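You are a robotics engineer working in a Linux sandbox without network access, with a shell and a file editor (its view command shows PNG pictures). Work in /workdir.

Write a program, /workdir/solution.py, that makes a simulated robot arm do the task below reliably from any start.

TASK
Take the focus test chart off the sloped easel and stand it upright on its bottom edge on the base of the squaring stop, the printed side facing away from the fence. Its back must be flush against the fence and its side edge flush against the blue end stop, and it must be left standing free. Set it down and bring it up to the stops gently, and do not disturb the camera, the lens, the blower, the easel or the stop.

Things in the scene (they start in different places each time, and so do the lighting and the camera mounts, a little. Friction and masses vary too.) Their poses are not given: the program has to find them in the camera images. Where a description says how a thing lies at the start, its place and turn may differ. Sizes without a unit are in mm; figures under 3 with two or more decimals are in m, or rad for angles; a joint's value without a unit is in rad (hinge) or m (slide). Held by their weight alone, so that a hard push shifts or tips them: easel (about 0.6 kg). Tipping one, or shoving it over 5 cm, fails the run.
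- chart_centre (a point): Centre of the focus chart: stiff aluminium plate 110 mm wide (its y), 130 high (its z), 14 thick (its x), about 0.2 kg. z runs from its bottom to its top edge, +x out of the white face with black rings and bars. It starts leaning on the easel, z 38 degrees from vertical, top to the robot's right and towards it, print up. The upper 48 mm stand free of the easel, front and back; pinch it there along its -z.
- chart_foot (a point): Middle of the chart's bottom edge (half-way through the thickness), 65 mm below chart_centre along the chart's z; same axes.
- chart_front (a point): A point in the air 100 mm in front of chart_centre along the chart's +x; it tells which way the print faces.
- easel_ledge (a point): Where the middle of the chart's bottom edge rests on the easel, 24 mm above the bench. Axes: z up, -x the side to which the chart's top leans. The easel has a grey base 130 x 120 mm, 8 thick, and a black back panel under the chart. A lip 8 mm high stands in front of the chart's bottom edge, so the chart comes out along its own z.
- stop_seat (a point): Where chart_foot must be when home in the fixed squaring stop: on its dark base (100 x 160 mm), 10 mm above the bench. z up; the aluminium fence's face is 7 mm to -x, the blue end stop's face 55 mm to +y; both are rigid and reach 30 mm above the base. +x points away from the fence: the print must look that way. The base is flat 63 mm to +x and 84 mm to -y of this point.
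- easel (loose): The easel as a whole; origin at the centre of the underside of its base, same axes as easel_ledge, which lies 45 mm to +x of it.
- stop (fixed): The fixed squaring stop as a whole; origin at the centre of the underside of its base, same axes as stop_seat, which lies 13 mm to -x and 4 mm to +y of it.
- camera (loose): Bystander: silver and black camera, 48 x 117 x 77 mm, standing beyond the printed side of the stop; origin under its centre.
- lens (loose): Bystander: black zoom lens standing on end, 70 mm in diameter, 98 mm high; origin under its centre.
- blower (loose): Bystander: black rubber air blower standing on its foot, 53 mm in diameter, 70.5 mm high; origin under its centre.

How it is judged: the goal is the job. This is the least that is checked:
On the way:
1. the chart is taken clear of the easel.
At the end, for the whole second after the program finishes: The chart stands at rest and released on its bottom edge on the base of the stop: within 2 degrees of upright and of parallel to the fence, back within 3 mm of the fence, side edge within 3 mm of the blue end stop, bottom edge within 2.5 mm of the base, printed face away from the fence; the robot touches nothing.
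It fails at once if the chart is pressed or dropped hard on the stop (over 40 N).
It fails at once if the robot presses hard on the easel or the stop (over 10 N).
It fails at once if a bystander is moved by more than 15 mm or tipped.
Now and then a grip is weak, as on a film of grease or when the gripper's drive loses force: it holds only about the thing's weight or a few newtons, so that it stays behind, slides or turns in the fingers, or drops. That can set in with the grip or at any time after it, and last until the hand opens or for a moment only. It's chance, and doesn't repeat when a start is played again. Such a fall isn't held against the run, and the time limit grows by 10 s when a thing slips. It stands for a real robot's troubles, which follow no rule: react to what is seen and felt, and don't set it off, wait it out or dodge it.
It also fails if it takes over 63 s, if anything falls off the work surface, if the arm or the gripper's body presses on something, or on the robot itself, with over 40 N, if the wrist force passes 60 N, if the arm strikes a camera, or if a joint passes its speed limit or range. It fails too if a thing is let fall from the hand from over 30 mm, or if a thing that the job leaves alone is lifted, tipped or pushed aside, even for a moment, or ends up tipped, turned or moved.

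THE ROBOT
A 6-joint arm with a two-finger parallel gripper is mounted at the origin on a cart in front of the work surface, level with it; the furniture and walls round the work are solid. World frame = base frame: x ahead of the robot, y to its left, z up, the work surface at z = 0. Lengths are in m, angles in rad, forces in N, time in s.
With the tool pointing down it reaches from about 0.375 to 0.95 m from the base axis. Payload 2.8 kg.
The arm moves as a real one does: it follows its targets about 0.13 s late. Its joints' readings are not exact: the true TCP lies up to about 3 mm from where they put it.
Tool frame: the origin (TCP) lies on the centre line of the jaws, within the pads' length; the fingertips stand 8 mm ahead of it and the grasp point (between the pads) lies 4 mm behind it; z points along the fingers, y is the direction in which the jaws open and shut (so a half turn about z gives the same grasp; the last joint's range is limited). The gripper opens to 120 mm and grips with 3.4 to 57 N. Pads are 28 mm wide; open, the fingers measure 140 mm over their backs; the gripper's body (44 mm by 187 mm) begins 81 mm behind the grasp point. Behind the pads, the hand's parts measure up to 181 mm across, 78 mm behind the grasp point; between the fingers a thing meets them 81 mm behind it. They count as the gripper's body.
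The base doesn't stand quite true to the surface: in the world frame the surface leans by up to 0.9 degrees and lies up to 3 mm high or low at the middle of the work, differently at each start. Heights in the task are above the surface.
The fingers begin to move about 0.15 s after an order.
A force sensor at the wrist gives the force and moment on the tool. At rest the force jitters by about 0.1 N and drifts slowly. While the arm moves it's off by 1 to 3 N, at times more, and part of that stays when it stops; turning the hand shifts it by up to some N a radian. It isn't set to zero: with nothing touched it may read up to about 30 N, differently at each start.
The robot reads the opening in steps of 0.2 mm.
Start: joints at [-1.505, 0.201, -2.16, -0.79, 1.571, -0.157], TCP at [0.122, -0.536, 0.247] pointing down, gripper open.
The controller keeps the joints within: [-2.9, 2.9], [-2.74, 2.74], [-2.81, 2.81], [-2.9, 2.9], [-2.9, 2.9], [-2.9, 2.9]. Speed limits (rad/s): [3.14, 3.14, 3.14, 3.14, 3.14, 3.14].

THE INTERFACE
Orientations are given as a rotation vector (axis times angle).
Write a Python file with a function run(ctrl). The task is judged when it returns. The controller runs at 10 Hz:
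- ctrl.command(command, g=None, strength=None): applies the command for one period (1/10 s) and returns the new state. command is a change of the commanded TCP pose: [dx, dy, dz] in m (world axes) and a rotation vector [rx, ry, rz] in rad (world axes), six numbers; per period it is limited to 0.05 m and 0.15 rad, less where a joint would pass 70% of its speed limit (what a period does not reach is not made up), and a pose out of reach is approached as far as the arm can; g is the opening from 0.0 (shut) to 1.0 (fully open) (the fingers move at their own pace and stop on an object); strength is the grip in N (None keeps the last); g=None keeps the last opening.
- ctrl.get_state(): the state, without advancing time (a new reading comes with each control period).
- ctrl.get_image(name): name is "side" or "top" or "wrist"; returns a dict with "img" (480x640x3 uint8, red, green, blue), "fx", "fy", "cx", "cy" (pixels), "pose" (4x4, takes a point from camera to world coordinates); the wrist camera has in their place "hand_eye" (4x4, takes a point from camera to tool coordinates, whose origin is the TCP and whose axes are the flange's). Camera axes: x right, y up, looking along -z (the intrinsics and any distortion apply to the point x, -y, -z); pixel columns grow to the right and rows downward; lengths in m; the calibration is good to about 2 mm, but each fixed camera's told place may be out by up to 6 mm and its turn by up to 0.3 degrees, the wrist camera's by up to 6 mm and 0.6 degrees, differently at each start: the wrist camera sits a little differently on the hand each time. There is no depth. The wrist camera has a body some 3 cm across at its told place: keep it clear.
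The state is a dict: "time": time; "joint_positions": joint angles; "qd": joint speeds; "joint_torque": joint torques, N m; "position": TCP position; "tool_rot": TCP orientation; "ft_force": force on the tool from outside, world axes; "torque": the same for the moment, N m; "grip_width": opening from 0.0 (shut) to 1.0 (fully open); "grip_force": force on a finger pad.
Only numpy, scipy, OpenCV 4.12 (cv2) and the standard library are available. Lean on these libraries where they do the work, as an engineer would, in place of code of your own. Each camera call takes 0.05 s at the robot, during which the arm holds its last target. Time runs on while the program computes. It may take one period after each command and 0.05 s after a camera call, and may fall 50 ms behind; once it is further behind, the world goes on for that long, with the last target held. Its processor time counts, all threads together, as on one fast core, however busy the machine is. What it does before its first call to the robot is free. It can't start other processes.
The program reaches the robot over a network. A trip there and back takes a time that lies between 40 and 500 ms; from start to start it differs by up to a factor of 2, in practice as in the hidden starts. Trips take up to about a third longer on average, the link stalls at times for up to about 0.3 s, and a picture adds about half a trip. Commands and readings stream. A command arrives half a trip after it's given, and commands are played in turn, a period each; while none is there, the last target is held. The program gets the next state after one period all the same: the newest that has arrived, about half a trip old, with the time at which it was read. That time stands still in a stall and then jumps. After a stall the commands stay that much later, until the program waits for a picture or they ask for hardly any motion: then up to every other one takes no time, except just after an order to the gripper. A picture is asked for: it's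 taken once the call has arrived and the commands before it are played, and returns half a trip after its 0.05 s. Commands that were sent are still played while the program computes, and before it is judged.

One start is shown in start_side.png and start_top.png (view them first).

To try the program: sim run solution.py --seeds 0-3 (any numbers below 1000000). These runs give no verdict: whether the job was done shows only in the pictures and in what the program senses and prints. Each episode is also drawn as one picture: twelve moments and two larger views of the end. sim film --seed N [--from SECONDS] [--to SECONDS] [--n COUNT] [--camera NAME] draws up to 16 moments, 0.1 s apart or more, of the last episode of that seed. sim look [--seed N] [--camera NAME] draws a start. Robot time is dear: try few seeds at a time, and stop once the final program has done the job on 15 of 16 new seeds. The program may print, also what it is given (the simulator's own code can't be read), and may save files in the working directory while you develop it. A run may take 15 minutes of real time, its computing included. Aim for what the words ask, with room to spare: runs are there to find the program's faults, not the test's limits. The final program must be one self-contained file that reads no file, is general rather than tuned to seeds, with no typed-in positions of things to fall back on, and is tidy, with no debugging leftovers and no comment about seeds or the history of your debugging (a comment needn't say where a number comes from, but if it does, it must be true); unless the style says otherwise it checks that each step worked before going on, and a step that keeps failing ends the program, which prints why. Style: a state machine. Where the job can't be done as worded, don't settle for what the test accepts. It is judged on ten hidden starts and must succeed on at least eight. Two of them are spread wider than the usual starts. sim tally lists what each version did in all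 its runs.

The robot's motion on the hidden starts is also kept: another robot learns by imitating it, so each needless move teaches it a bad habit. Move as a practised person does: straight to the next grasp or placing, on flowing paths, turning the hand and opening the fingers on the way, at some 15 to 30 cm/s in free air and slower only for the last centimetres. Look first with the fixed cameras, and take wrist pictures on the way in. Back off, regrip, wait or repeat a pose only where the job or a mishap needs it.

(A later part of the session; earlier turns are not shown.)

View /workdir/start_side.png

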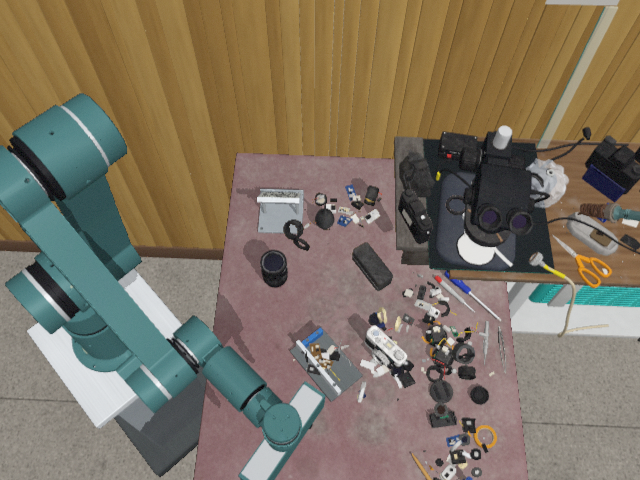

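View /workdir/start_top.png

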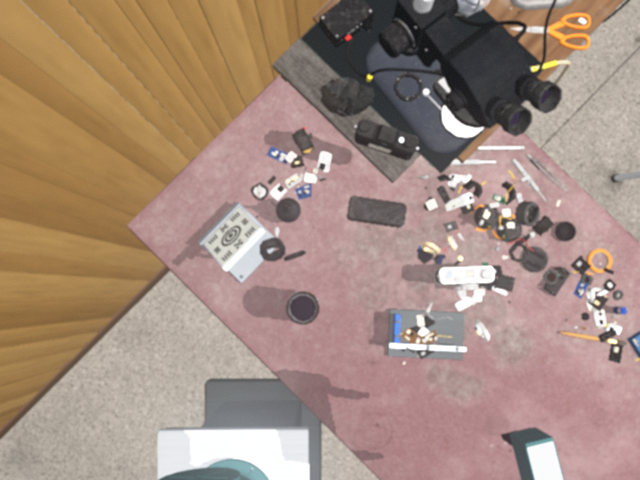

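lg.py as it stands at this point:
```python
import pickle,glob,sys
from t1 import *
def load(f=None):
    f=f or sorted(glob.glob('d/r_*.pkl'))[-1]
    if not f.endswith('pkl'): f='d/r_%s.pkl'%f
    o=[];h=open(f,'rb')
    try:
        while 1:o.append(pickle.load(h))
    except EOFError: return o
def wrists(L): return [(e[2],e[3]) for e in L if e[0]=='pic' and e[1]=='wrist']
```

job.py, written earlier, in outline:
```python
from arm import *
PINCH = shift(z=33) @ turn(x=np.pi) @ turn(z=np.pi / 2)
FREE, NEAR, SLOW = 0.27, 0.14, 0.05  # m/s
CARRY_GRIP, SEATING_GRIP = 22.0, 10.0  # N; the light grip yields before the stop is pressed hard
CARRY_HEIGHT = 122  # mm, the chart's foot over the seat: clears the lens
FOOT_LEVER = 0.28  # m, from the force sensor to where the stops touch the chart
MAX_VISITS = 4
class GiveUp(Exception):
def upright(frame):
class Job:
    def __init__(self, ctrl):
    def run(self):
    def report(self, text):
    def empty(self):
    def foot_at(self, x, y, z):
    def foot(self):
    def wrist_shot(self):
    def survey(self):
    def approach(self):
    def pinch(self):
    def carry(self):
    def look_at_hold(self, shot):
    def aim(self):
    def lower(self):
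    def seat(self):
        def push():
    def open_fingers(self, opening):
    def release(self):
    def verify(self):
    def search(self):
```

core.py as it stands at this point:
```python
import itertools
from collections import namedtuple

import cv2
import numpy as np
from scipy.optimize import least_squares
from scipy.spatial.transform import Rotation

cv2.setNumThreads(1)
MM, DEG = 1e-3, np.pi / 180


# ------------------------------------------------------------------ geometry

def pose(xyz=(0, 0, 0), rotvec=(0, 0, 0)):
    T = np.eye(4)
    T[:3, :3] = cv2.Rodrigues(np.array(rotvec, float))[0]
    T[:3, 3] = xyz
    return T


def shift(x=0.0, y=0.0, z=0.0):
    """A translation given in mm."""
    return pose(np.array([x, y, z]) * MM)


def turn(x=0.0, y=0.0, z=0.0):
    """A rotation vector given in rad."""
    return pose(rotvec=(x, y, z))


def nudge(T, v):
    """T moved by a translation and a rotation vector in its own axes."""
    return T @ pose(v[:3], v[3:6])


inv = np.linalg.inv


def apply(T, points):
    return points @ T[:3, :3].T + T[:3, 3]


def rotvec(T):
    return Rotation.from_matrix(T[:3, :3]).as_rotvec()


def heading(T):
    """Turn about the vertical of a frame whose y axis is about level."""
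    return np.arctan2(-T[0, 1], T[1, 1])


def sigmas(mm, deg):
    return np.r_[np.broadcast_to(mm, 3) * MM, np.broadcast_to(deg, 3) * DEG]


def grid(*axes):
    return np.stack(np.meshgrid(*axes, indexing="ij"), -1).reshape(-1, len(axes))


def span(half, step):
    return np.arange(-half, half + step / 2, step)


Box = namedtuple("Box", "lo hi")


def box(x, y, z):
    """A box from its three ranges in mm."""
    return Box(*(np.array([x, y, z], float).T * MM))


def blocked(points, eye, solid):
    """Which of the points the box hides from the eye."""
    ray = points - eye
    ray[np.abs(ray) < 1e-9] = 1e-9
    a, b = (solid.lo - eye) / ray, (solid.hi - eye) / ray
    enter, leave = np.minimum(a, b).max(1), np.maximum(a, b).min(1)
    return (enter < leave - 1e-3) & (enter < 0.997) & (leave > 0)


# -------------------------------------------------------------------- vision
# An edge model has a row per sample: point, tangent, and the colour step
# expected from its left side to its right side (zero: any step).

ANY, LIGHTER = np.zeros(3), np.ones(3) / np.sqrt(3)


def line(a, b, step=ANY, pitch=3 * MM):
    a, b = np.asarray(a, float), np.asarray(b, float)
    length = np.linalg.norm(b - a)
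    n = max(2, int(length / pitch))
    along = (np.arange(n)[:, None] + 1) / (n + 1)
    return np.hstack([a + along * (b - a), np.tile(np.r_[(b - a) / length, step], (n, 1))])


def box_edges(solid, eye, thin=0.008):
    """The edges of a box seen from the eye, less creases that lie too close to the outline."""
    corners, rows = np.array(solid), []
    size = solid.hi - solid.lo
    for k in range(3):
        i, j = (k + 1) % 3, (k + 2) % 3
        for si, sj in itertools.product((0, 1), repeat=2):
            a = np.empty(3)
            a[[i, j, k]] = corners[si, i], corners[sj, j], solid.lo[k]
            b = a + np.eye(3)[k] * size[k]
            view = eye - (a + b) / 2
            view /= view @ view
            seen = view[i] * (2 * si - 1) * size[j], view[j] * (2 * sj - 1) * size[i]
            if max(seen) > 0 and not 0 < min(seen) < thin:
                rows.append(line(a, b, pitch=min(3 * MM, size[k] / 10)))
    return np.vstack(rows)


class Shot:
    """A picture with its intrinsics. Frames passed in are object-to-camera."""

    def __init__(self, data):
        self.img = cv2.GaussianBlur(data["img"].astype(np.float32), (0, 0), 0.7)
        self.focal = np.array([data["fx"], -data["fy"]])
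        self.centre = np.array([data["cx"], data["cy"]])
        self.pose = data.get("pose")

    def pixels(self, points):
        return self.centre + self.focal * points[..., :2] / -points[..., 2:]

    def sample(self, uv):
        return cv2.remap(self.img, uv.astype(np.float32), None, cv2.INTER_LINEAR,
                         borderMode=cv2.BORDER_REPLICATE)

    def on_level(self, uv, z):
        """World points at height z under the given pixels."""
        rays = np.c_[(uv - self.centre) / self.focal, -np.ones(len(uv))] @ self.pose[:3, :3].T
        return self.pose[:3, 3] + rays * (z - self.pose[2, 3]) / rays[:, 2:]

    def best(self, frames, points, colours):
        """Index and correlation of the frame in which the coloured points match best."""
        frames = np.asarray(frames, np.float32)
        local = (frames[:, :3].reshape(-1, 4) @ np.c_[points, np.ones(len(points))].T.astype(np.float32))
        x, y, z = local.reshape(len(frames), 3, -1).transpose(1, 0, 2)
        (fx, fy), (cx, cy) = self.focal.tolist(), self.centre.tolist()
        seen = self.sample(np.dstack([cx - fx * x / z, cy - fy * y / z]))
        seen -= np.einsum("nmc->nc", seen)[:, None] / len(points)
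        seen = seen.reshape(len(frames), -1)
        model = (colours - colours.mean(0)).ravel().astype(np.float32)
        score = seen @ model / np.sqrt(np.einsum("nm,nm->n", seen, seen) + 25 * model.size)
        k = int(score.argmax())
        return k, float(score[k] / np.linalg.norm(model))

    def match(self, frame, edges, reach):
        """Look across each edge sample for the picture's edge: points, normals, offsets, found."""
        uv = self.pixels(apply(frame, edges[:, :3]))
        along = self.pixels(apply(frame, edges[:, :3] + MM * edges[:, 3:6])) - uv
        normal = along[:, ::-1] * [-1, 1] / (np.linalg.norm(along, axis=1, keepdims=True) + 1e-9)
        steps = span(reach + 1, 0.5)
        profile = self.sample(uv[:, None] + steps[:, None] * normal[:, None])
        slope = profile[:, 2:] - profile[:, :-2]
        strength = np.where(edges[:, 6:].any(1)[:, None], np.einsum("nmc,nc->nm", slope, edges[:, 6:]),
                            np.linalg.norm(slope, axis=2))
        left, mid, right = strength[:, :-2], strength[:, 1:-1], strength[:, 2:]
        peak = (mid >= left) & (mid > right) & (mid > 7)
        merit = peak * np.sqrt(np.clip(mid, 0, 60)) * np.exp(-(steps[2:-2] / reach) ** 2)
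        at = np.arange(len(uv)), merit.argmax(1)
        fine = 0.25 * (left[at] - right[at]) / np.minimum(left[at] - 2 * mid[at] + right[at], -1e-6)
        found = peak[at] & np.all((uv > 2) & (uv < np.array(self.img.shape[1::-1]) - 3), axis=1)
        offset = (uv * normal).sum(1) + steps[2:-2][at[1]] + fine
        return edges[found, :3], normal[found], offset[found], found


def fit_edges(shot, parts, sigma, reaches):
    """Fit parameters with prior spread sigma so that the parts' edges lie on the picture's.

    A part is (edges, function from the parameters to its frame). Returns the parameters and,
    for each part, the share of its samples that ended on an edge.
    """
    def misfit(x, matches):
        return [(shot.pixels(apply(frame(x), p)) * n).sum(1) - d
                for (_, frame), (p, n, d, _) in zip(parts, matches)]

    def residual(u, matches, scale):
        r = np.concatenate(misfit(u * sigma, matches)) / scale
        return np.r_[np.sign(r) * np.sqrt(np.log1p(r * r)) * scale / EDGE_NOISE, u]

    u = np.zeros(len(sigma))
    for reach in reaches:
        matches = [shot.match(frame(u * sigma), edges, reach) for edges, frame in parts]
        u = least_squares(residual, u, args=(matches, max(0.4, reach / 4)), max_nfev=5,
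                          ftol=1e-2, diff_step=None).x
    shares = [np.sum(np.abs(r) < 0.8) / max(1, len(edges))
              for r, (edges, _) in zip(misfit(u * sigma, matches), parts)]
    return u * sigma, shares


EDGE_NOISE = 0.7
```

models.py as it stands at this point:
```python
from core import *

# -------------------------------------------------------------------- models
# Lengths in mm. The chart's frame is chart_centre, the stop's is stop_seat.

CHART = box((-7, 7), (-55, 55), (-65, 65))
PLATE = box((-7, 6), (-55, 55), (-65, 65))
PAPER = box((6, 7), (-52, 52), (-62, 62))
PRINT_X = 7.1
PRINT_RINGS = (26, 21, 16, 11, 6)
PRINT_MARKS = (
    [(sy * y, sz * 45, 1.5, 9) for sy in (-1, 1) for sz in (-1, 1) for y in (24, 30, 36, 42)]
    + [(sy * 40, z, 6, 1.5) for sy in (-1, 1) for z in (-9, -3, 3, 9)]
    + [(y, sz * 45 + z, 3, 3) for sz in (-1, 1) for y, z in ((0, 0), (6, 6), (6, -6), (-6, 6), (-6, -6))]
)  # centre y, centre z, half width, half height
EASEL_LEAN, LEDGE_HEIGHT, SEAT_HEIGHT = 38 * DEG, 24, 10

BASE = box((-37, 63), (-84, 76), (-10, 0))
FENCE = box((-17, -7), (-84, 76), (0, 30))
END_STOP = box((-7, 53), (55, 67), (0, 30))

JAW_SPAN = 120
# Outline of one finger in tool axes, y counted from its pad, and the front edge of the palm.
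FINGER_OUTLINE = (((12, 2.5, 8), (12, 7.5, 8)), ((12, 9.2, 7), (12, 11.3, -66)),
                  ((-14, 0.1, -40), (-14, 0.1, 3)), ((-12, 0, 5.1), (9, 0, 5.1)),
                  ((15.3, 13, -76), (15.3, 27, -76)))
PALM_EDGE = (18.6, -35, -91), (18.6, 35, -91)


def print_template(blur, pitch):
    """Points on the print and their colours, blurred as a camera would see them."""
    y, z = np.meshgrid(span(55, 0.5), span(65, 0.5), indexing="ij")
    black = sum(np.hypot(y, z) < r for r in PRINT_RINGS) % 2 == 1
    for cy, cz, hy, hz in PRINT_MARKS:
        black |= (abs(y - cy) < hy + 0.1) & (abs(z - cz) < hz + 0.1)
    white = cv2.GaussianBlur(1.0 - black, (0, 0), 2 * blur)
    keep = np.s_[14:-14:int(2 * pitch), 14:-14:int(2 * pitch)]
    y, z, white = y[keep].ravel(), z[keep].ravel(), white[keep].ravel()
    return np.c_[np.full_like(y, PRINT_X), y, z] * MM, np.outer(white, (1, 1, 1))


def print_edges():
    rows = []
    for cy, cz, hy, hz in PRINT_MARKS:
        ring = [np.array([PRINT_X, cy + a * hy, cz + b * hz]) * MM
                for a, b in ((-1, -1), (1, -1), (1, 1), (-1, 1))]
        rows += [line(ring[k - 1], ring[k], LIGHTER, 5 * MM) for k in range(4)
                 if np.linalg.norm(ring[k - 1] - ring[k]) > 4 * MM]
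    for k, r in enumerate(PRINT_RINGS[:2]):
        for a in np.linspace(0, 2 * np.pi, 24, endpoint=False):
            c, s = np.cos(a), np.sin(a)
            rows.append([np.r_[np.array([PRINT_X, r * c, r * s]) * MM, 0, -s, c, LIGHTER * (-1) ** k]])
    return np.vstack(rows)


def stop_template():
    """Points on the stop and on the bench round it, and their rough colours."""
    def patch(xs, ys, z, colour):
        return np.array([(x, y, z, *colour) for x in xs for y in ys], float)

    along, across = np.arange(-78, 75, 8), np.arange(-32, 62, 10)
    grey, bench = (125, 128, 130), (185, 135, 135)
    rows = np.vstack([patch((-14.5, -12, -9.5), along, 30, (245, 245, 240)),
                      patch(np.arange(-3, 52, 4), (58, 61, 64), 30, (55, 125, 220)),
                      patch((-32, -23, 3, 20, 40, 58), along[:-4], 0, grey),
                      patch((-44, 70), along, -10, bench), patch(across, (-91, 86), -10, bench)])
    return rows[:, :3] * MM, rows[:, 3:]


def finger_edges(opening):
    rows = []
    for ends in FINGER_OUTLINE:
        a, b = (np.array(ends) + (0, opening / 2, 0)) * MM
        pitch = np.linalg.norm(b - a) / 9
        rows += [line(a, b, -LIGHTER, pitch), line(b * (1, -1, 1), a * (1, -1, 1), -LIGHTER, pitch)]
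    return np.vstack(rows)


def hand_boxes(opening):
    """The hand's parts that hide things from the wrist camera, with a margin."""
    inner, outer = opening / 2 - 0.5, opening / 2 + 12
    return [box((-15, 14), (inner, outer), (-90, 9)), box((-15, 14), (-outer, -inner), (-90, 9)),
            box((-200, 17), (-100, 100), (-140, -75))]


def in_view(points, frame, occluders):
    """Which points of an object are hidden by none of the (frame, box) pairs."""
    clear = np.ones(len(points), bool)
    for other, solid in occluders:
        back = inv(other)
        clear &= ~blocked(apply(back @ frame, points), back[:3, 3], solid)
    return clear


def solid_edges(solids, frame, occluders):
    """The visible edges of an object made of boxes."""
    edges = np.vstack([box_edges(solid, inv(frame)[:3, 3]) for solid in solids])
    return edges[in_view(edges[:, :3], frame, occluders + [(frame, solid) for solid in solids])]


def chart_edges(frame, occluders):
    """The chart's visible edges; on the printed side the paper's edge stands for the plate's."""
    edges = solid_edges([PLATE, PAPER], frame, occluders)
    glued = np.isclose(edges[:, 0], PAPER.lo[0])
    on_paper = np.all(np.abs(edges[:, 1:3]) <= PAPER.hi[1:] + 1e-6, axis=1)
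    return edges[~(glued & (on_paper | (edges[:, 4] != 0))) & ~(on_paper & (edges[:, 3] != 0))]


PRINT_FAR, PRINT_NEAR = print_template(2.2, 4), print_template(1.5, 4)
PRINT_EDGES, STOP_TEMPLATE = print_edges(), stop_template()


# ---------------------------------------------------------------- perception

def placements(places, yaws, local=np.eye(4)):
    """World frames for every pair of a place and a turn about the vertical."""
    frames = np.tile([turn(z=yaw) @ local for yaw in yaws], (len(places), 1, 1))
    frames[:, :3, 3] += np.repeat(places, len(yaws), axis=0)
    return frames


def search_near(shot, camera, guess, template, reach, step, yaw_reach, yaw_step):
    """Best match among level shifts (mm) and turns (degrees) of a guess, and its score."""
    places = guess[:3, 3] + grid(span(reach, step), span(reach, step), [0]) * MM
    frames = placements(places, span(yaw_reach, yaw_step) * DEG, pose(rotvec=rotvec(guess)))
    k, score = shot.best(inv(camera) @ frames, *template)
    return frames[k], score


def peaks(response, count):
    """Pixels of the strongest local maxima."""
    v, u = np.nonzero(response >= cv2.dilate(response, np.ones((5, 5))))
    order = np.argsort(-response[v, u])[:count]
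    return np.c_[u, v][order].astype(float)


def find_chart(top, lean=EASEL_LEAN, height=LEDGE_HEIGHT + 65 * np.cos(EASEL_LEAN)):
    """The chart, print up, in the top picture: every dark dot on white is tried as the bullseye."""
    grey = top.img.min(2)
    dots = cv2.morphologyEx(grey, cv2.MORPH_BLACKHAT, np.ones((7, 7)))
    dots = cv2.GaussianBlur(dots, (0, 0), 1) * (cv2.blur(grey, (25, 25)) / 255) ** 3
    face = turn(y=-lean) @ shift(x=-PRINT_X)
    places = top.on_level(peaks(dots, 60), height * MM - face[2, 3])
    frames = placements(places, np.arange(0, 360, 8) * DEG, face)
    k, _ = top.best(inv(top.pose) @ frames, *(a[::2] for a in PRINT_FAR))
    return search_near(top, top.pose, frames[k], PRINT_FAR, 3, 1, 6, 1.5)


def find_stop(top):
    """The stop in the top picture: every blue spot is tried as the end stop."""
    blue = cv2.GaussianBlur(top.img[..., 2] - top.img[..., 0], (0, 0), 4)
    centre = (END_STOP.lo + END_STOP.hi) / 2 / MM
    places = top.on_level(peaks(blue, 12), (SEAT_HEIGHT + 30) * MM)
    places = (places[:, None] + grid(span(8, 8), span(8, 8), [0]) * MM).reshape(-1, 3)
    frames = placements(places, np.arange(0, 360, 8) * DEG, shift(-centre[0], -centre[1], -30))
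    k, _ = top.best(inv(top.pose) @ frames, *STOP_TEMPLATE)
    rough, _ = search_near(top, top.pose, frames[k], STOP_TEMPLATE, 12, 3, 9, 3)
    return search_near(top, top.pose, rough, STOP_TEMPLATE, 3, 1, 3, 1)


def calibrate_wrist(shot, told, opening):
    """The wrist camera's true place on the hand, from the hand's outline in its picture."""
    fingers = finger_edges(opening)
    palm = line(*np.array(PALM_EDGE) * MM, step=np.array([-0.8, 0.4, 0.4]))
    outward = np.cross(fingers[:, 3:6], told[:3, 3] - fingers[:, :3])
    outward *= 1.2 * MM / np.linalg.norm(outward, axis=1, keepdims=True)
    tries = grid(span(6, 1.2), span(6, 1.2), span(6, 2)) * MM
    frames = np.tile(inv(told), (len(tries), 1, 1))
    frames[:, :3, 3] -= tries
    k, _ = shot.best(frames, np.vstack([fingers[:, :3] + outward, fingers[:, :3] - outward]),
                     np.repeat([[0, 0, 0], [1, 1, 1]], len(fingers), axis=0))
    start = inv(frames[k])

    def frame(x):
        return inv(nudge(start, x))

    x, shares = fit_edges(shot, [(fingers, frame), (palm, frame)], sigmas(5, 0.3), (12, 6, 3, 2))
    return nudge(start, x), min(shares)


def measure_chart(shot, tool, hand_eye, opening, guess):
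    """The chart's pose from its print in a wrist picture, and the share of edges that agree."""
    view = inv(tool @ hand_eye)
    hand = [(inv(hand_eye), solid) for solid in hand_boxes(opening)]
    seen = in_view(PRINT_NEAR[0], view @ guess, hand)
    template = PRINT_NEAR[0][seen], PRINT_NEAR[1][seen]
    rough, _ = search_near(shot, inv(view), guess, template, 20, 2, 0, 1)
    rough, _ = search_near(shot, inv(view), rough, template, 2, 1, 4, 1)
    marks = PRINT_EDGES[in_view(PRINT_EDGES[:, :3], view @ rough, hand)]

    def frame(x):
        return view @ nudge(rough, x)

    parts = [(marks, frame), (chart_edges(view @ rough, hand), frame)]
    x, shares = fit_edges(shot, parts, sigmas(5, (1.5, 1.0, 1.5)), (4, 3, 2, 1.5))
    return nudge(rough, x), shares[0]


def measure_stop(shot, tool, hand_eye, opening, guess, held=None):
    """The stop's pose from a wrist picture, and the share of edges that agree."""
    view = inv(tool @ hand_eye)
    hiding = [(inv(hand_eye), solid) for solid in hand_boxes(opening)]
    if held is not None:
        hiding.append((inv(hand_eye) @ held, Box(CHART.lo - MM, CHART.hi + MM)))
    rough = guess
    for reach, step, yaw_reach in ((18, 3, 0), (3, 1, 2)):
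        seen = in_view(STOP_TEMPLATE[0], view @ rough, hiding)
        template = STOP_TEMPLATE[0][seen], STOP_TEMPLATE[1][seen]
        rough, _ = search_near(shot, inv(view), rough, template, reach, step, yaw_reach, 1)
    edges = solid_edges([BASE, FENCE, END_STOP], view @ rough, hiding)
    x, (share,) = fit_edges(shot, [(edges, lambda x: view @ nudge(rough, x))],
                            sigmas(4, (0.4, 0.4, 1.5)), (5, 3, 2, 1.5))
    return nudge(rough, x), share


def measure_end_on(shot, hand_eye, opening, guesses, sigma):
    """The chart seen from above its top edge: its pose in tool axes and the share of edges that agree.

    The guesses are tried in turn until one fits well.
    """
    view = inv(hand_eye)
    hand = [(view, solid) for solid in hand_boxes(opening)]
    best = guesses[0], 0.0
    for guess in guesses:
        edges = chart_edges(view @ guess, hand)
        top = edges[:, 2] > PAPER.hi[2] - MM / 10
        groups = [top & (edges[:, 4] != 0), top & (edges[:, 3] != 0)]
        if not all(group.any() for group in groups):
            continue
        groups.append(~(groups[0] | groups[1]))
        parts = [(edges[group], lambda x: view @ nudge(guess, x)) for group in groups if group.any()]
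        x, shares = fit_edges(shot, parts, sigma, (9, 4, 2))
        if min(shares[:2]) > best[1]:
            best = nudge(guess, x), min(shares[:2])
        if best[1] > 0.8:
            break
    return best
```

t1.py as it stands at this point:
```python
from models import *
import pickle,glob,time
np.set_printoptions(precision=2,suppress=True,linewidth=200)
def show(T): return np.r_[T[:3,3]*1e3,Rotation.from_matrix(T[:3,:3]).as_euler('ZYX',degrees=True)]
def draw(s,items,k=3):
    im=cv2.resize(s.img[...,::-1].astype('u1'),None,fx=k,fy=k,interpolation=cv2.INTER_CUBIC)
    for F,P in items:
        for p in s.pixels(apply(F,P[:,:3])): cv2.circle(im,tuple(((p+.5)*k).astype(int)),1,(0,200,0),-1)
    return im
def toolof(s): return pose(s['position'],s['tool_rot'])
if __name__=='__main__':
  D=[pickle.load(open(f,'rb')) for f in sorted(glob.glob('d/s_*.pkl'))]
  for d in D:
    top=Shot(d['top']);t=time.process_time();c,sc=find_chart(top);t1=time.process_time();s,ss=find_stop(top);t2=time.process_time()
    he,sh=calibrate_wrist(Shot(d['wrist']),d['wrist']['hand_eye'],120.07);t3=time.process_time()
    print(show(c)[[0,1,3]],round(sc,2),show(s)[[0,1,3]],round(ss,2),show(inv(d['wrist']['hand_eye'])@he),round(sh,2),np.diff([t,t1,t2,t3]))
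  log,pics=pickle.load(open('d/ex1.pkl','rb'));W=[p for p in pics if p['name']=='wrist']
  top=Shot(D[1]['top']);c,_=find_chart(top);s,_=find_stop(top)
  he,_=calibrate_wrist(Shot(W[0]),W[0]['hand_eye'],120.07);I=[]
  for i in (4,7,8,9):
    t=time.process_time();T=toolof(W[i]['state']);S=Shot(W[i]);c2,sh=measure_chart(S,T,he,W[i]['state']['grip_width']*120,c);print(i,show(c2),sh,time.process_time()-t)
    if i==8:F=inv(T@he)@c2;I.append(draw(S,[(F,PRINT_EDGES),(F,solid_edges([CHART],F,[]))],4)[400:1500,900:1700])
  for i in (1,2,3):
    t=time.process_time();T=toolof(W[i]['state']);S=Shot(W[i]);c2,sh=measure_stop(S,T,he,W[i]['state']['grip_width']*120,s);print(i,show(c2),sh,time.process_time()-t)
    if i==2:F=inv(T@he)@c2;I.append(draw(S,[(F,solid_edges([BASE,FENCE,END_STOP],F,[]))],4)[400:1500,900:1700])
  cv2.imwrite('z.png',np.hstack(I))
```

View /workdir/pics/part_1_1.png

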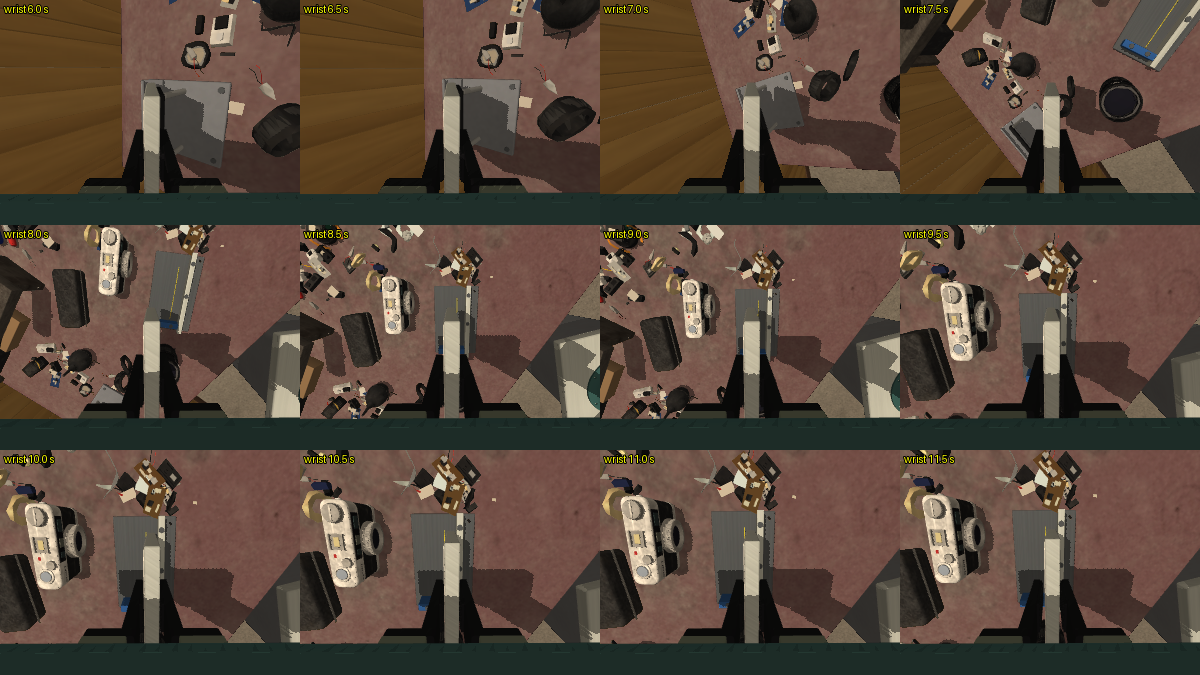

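```bash
cd /workdir; python3 - <<'E'
s=open('core.py').read()
s=s.replace('''class Shot:
    """A picture with its intrinsics. Frames passed in are object-to-camera."""

    def __init__(self, data):
        self.img = cv2.GaussianBlur(data["img"].astype(np.float32), (0, 0), 0.7)
''','''def hues(rgb):
    """Redness, blueness and a little brightness: colours that a shadow hardly changes."""
    red, green, blue = np.moveaxis(np.log(np.asarray(rgb, np.float32) + 12), -1, 0)
    return 100 * np.stack([2 * (red - green), 2 * (blue - green), 0.8 * green], -1)


class Shot:
    """A picture with its intrinsics. Frames passed in are object-to-camera."""

    def __init__(self, data):
        self.img = cv2.GaussianBlur(data["img"].astype(np.float32), (0, 0), 0.7)
''')
s=s.replace('''    def pixels(self''','''    def in_hues(self):
        other = copy.copy(self)
        other.img = hues(self.img)
        return other

    def pixels(self''').replace("import itertools","import copy\nimport itertools")
s=s.replace('''        profile = self.sample(uv[:, None] + steps[:, None] * normal[:, None])
''','''        across = uv[:, None] + steps[:, None] * normal[:, None]
        profile = sum(self.sample(across + side * along[:, None]) for side in (-1.5, 0, 1.5)) / 3
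''').replace('''        normal = along[:, ::-1] * [-1, 1] / (np.linalg.norm(along, axis=1, keepdims=True) + 1e-9)
''','''        along /= np.linalg.norm(along, axis=1, keepdims=True) + 1e-9
        normal = along[:, ::-1] * [-1, 1]
''').replace("(mid > 7)","(mid > 4.5)").replace(",\n                          ftol=1e-2, diff_step=None)",", ftol=1e-2)")
s=s.replace("\n\nEDGE_NOISE = 0.7\n","").replace("ANY, LIGHTER = np.zeros(3), np.ones(3) / np.sqrt(3)\n","ANY, LIGHTER = np.zeros(3), np.ones(3) / np.sqrt(3)\nEDGE_NOISE = 0.7  # pixels\n")
open('core.py','w').write(s)
s=open('models.py').read()
s=s.replace("return rows[:, :3] * MM, rows[:, 3:]","return rows[:, :3] * MM, hues(rows[:, 3:])")
s=s.replace('''patch(np.arange(-3, 52, 4), (58, 61, 64), 30, (55, 125, 220)),''','''patch(np.arange(-3, 52, 4), (58, 61, 64), 30, (55, 125, 220)),
                      patch(np.arange(0, 52, 5), (46, 51), 0, grey),''')
s=s.replace('''(SEAT_HEIGHT + 30) * MM)
''','''(SEAT_HEIGHT + 30) * MM)
    top = top.in_hues()
''')
a=s.index('def measure_stop');
s=s[:a]+'''def measure_stop(shot, tool, hand_eye, opening, guess, chart):
    """The stop's pose from a wrist picture in which the chart hides part of it, and the share of edges that agree."""
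    view = inv(tool @ hand_eye)
    hiding = [(inv(hand_eye), solid) for solid in hand_boxes(opening)]
    hiding.append((view @ chart, Box(CHART.lo - MM, CHART.hi + MM)))
    rough, tinted = guess, shot.in_hues()
    for reach, step, yaw_reach in ((15, 3, 0), (3, 1, 2)):
        seen = in_view(STOP_TEMPLATE[0], view @ rough, hiding)
        template = STOP_TEMPLATE[0][seen], STOP_TEMPLATE[1][seen]
        rough, _ = search_near(tinted, inv(view), rough, template, reach, step, yaw_reach, 1)
    edges = solid_edges([BASE, FENCE, END_STOP], view @ rough, hiding)
    blue_across = (edges[:, 3] != 0) & (edges[:, 1] > 50 * MM) & (edges[:, 1] < 70 * MM)
    parts = [(edges[group], lambda x: view @ nudge(rough, x)) for group in (blue_across, ~blue_across)]
    if not blue_across.any():
        return guess, 0.0
    x, shares = fit_edges(shot, parts, sigmas(4, (0.4, 0.4, 1.5)), (4, 3, 2, 1.5))
    return nudge(rough, x), min(shares)


def measure_hold(shot, hand_eye, guess, sigma, reaches):
    """The pinched chart's pose in tool axes, and the shares of its edges that agree:
    along the top, across the top corner and across the bottom corner."""
    view = inv(hand_eye)
    edges = chart_edges(view @ guess, [(view, solid) for solid in hand_boxes(14)])
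    top, across = edges[:, 2] > 0, (edges[:, 3] != 0) & (edges[:, 1] < 0)
    groups = [top & (edges[:, 4] != 0), top & across, ~top & across, edges[:, 5] != 0]
    parts = [(edges[group], lambda x: view @ nudge(guess, x)) for group in groups]
    x, shares = fit_edges(shot, parts, sigma, reaches)
    return nudge(guess, x), np.array(shares[:3])
'''
open('models.py','w').write(s)
s=open('core.py').read()
s=s.replace('''    def misfit(x, matches):
        return [(shot.pixels(apply(frame(x), p)) * n).sum(1) - d
                for (_, frame), (p, n, d, _) in zip(parts, matches)]

    def residual(u, matches, scale):
        r = np.concatenate(misfit(u * sigma, matches)) / scale
''','''    def misfit(x, points, normals, offsets):
        return (shot.pixels(apply(frame(x), points)) * normals).sum(1) - offsets

    def residual(u, matches, scale):
        r = misfit(u * sigma, *matches) / scale
''')
a=s.index("    u = np.zeros(len(sigma))")
s=s[:a]+'''    u = np.zeros(len(sigma))
    for reach in reaches:
        *matches, found = shot.match(frame(u * sigma), edges, reach)
        u = least_squares(residual, u, args=(matches, max(0.4, reach / 4)), max_nfev=5, ftol=1e-2).x
    found[found] = np.abs(misfit(u * sigma, *matches)) < 0.9
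    return u * sigma, found


def share(agree):
    return agree.sum() / max(1, agree.size)
'''
s=s.replace('''def fit_edges(shot, parts, sigma, reaches):
    """Fit parameters with prior spread sigma so that the parts' edges lie on the picture's.

    A part is (edges, function from the parameters to its frame). Returns the parameters and,
    for each part, the share of its samples that ended on an edge.
    """''','''def fit_edges(shot, edges, frame, sigma, reaches):
    """Fit parameters x, of prior spread sigma, so that the edges in frame(x) lie on the picture's.

    Returns x and which of the samples ended on an edge.
    """''')
open('core.py','w').write(s)
s=open('models.py').read()
s=s.replace('''
    def frame(x):
        return inv(nudge(start, x))

    x, shares = fit_edges(shot, [(fingers, frame), (palm, frame)], sigmas(5, 0.3), (12, 6, 3, 2))
    return nudge(start, x), min(shares)''','''    x, agree = fit_edges(shot, np.vstack([fingers, palm]), lambda x: inv(nudge(start, x)),
                         sigmas(5, 0.3), (12, 6, 3, 2))
    return nudge(start, x), share(agree)''')
s=s.replace('''
    def frame(x):
        return view @ nudge(rough, x)

    parts = [(marks, frame), (chart_edges(view @ rough, hand), frame)]
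    x, shares = fit_edges(shot, parts, sigmas(5, (1.5, 1.0, 1.5)), (4, 3, 2, 1.5))
    return nudge(rough, x), shares[0]''','''    x, agree = fit_edges(shot, np.vstack([marks, chart_edges(view @ rough, hand)]),
                         lambda x: view @ nudge(rough, x), sigma, (4, 3, 2, 1.5))
    return nudge(rough, x), share(agree[:len(marks)])''').replace("def measure_chart(shot, tool, hand_eye, opening, guess):","def measure_chart(shot, tool, hand_eye, opening, guess, sigma=sigmas(5, (1.5, 1.0, 1.5))):")
s=s.replace('''    parts = [(edges[group], lambda x: view @ nudge(rough, x)) for group in (blue_across, ~blue_across)]
    if not blue_across.any():
        return guess, 0.0
    x, shares = fit_edges(shot, parts, sigmas(4, (0.4, 0.4, 1.5)), (4, 3, 2, 1.5))
    return nudge(rough, x), min(shares)''','''    x, agree = fit_edges(shot, edges, lambda x: view @ nudge(rough, x),
                         sigmas(4, (0.4, 0.4, 1.5)), (4, 3, 2, 1.5))
    return nudge(rough, x), min(share(agree), share(agree[blue_across]))''')
s=s.replace('''    groups = [top & (edges[:, 4] != 0), top & across, ~top & across, edges[:, 5] != 0]
    parts = [(edges[group], lambda x: view @ nudge(guess, x)) for group in groups]
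    x, shares = fit_edges(shot, parts, sigma, reaches)
    return nudge(guess, x), np.array(shares[:3])''','''    x, agree = fit_edges(shot, edges, lambda x: view @ nudge(guess, x), sigma, reaches)
    groups = top & (edges[:, 4] != 0), top & across, ~top & across
    return nudge(guess, x), np.array([share(agree[group]) for group in groups])''')
open('models.py','w').write(s)
E
sed -i 's/,s);print(i,show(c2),sh/,s,c);print(i,show(c2),sh/' t1.py; OMP_NUM_THREADS=1 python3 t1.py | cut -c1-140
cat > t5.py <<'E'
from lg import *
from job import PINCH
for f in sys.argv[1:]:
    L=load(f);W=wrists(L);N={}
    for e in L:
        if e[0]=='note': N.setdefault(e[1],e[2])
    he=N['survey']['he'];d,s=W[2];S=Shot(d);h=N['hold']['held'];h0=h@inv(N['hold']['change']);T=toolof(s)
    m=PINCH@h0;h0=inv(PINCH)@pose(m[:3,3]*[0,1,1],rotvec(m)*[1,0,0])
    st,sh=measure_stop(S,T,he,14,N['aim']['guess'],T@h0);print(show(N['aim']['guess']),show(st),sh)
    for sg,r in ((sigmas((.3,1,1),(.4,.15,.15)),(4,2)),(sigmas((.3,1,6),(4,.15,.15)),(8,4,2))):
        h,sh=measure_hold(S,he,h0,sg,r);print('   ',show(inv(h0)@h),sh)
E
python3 t5.py 20316533101 20314298627 20316658059 20316534662
```

```text
[550.61  62.8   67.  ] 0.87 [ 371.03 -338.16  -14.  ] 0.88 [-2.51  2.29 -1.33 -0.27 -0.37  0.03] 0.93 [0.15 0.12 0.03]
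[598.47  27.56  48.  ] 0.86 [ 371.82 -271.4   -16.  ] 0.92 [ 4.1   1.09 -0.75 -0.17 -0.06  0.09] 0.97 [0.1  0.1  0.03]
[489.51 -94.53  13.  ] 0.85 [ 455.24 -327.82  -31.  ] 0.89 [-0.26  2.92  1.32  0.33  0.25 -0.02] 0.94 [0.09 0.1  0.03]
[497.52  20.15  51.  ] 0.88 [ 418.94 -365.18  -16.  ] 0.91 [-0.57 -1.23 -3.02 -0.04 -0.2   0.16] 0.93 [0.1  0.12 0.03]
[556.78  -1.22  61.  ] 0.85 [ 392.21 -287.85  -11.  ] 0.92 [-0.01 -3.99  3.86 -0.29 -0.07  0.15] 0.96 [0.12 0.1  0.03]
[625.03   8.66  21.  ] 0.86 [ 338.47 -362.14  -23.  ] 0.89 [-1.64 -6.01  0.86  0.34 -0.03  0.01] 0.95 [0.09 0.11 0.03]
[488.37 -35.26  59.5 ] 0.87 [ 329.46 -375.42  -26.  ] 0.84 [-2.28 -0.11 -4.6  -0.11 -0.23  0.1 ] 0.91 [0.11 0.12 0.03]
[629.33  36.15  43.  ] 0.86 [ 394.29 -232.9   -25.  ] 0.93 [ 2.15 -1.43 -1.68 -0.22  0.13  0.31] 0.95 [0.1  0.13 0.03]
[610.63  20.04  67.  ] 0.85 [ 339.77 -413.22  -26.  ] 0.87 [ 2.18  0.4  -1.38  0.41  0.13  0.06] 0.96 [0.11 0.13 0.04]
[640.96  -2.89  77.  ] 0.85 [ 381.85 -293.9   -31.  ] 0.91 [-2.24  0.12 -2.35  0.07  0.06 -0.38] 0.89 [0.12 0.14 0.03]
[651.23 -48.12  45.  ] 0.87 [ 341.66 -341.04  -25.  ] 0.87 [ 3.35  1.38  3.19 -0.16 -0.23 -0.02] 0.99 [0.12 0.13 0.03]
[591.42 -28.31  27.  ] 0.7 [ 477.15 -322.37  148.  ] 0.84 [-0.89  2.59  2.65  0.22  0.34  0.09] 0.96 [0.12 0.12 0.03]
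4 [603.02  25.66  72.08  47.65 -37.57   1.11] 0.57421875 0.05957562599999999
7 [601.65  24.56  70.66  47.73 -37.72   0.92] 1.0 0.05783446999999953
8 [601.79  24.07  72.32  47.92 -37.57   0.76] 0.984375 0.05885618299999962
9 [604.6   24.99  72.34  48.02 -37.65   0.53] 0.9881889763779528 0.058691049000000106
1 [ 376.66 -276.34   11.5   -16.24    0.56   -0.46] 0.9 0.0384844649999998
2 [ 374.51 -281.74   11.43  -16.2     1.01   -0.3 ] 0.03333333333333333 0.0444657209999999
3 [ 374.82 -274.87   11.95  -16.19    0.69    0.58] 0.8677884615384616 0.04725523300000045
[ 364.64 -333.39   10.    -15.      0.      0.  ] [ 367.63 -342.42   11.39  -14.61   -0.22    0.3 ] 0.125
    [ 0.03  0.39 -0.26  0.12 -0.07  0.01] [0.77 1.   1.  ]
    [-0.19  0.71 -2.37  0.11 -0.09 -0.05] [0.77 1.   1.  ]
[ 375.17 -274.42   10.    -16.      0.      0.  ] [ 376.96 -276.68   12.36  -16.26    0.6    -0.4 ] 0.8708708708708709
    [-0.25 -0.77  0.24  0.01  0.27 -0.68] [1. 1. 0.]
    [-0.33 -1.33 -0.53 -0.02  0.35 -1.23] [1. 1. 0.]
[ 453.64 -326.01   10.    -30.      0.      0.  ] [ 454.49 -329.8    10.54  -29.49    0.07   -0.1 ] 0.391304347826087
    [ 0.17  0.77 -0.46  0.13 -0.44  0.19] [0.92 1.   1.  ]
    [ 0.17  0.84 -0.97  0.14 -0.45  0.16] [0.96 1.   1.  ]
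[ 417.3  -356.83   10.    -15.      0.      0.  ] [ 420.29 -356.39    6.06  -16.9    -0.72   -0.42] 0.916058394160584
    [ 0.01  0.72 -1.02  0.09 -0.09  0.14] [1. 1. 1.]
    [ 0.01  0.8  -2.32  0.09 -0.12  0.07] [0.96 1.   0.9 ]
```

```bash
cd /workdir; python3 - <<'E'
s=open('models.py').read()
s=s.replace("return rows[:, :3] * MM, hues(rows[:, 3:])","return rows[:, :3] * MM, rows[:, 3:]")
s=s.replace("    top = top.in_hues()\n","")
s=s.replace('''patch(np.arange(0, 52, 5), (46, 51), 0, grey),''','''patch(np.arange(0, 52, 5), (55,), 6, (45, 95, 170)),
                      patch(np.arange(0, 52, 5), (51,), 0, grey),
                      patch(np.arange(0, 52, 5), (74,), 0, grey),''')
s=s.replace('''        seen = in_view(STOP_TEMPLATE[0], view @ rough, hiding)
        template = STOP_TEMPLATE[0][seen], STOP_TEMPLATE[1][seen]
''','''        seen = in_view(STOP_TEMPLATE[0], view @ rough, hiding + [(view @ rough, solid) for solid in STOP])
        template = STOP_TEMPLATE[0][seen], hues(STOP_TEMPLATE[1][seen])
''').replace("[BASE, FENCE, END_STOP], view","STOP, view").replace("JAW_SPAN = 120","STOP = BASE, FENCE, END_STOP\n\nJAW_SPAN = 120").replace("(0, 30))\n\nSTOP","(0, 30))\nSTOP")
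s=s.replace('''    x, agree = fit_edges(shot, edges, lambda x: view @ nudge(rough, x),
                         sigmas(4, (0.4, 0.4, 1.5)), (4, 3, 2, 1.5))
    return nudge(rough, x), min(share(agree), share(agree[blue_across]))''','''    best = guess, 0.0
    for start in (rough @ shift(y=y) for y in (0, 4, -4, 8, -8)):
        x, agree = fit_edges(shot, edges, lambda x: view @ nudge(start, x),
                             sigmas(4, (0.4, 0.4, 1.5)), (4, 3, 2, 1.5))
        fit = min(share(agree), share(agree[blue_across]))
        if fit > best[1]:
            best = nudge(start, x), fit
        if fit > 0.75:
            break
    return best''')
s=s.replace("for solid in STOP])","for solid in STOP])")
open('models.py','w').write(s)
s=open('core.py').read()
s=s.replace("2 * (red - green), 2 * (blue - green), 0.8 * green","2 * (red - green), 1.5 * (blue - green), green")
open('core.py','w').write(s)
E
OMP_NUM_THREADS=1 python3 t1.py | cut -c1-70;python3 t5.py 20316533101 20314298627 20316658059 20316534662 | grep -v '^  '
```

```text
[550.61  62.8   67.  ] 0.87 [ 369.03 -338.16  -15.  ] 0.88 [-2.51  2.2
[598.47  27.56  48.  ] 0.86 [ 370.82 -271.4   -16.  ] 0.94 [ 4.1   1.0
[489.51 -94.53  13.  ] 0.85 [ 456.24 -327.82  -30.  ] 0.94 [-0.26  2.9
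[497.52  20.15  51.  ] 0.88 [ 416.94 -366.18  -15.  ] 0.88 [-0.57 -1.2
[556.78  -1.22  61.  ] 0.85 [ 391.21 -288.85  -11.  ] 0.93 [-0.01 -3.9
[625.03   8.66  21.  ] 0.86 [ 337.47 -362.14  -24.  ] 0.87 [-1.64 -6.0
[488.37 -35.26  59.5 ] 0.87 [ 329.46 -376.42  -24.  ] 0.88 [-2.28 -0.1
[629.33  36.15  43.  ] 0.86 [ 394.29 -232.9   -25.  ] 0.94 [ 2.15 -1.4
[610.63  20.04  67.  ] 0.85 [ 338.77 -412.22  -26.  ] 0.87 [ 2.18  0.4
[640.96  -2.89  77.  ] 0.85 [ 379.85 -293.9   -32.  ] 0.93 [-2.24  0.1
[651.23 -48.12  45.  ] 0.87 [ 341.66 -343.04  -23.  ] 0.84 [ 3.35  1.3
[591.42 -28.31  27.  ] 0.7 [ 373.38 -408.81  -27.  ] 0.82 [-0.89  2.59
4 [603.02  25.66  72.08  47.65 -37.57   1.11] 0.57421875 0.05063421999
7 [601.65  24.56  70.66  47.73 -37.72   0.92] 1.0 0.06134765399999953
8 [601.79  24.07  72.32  47.92 -37.57   0.76] 0.984375 0.0598250299999
9 [604.6   24.99  72.34  48.02 -37.65   0.53] 0.9881889763779528 0.067
1 [ 376.67 -276.32   11.46  -16.24    0.56   -0.44] 0.9166666666666666
2 [ 376.09 -276.21   11.02  -16.27    0.79   -0.65] 0.6666666666666666
3 [ 374.75 -275.05   11.57  -16.19    0.64    0.64] 0.8646788990825688
[ 364.64 -333.39   10.    -15.      0.      0.  ] [ 369.43 -335.52   11.66  -14.65   -0.22    0.21] 0.776173285198556
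[ 375.17 -274.42   10.    -16.      0.      0.  ] [ 376.96 -276.69   12.31  -16.25    0.64   -0.43] 0.8512110726643599
[ 453.64 -326.01   10.    -30.      0.      0.  ] [ 455.58 -327.34    8.85  -29.54    0.15    0.33] 0.8666666666666667
[ 417.3  -356.83   10.    -15.      0.      0.  ] [ 420.31 -356.38    6.19  -16.92   -0.68   -0.39] 0.9138576779026217
```

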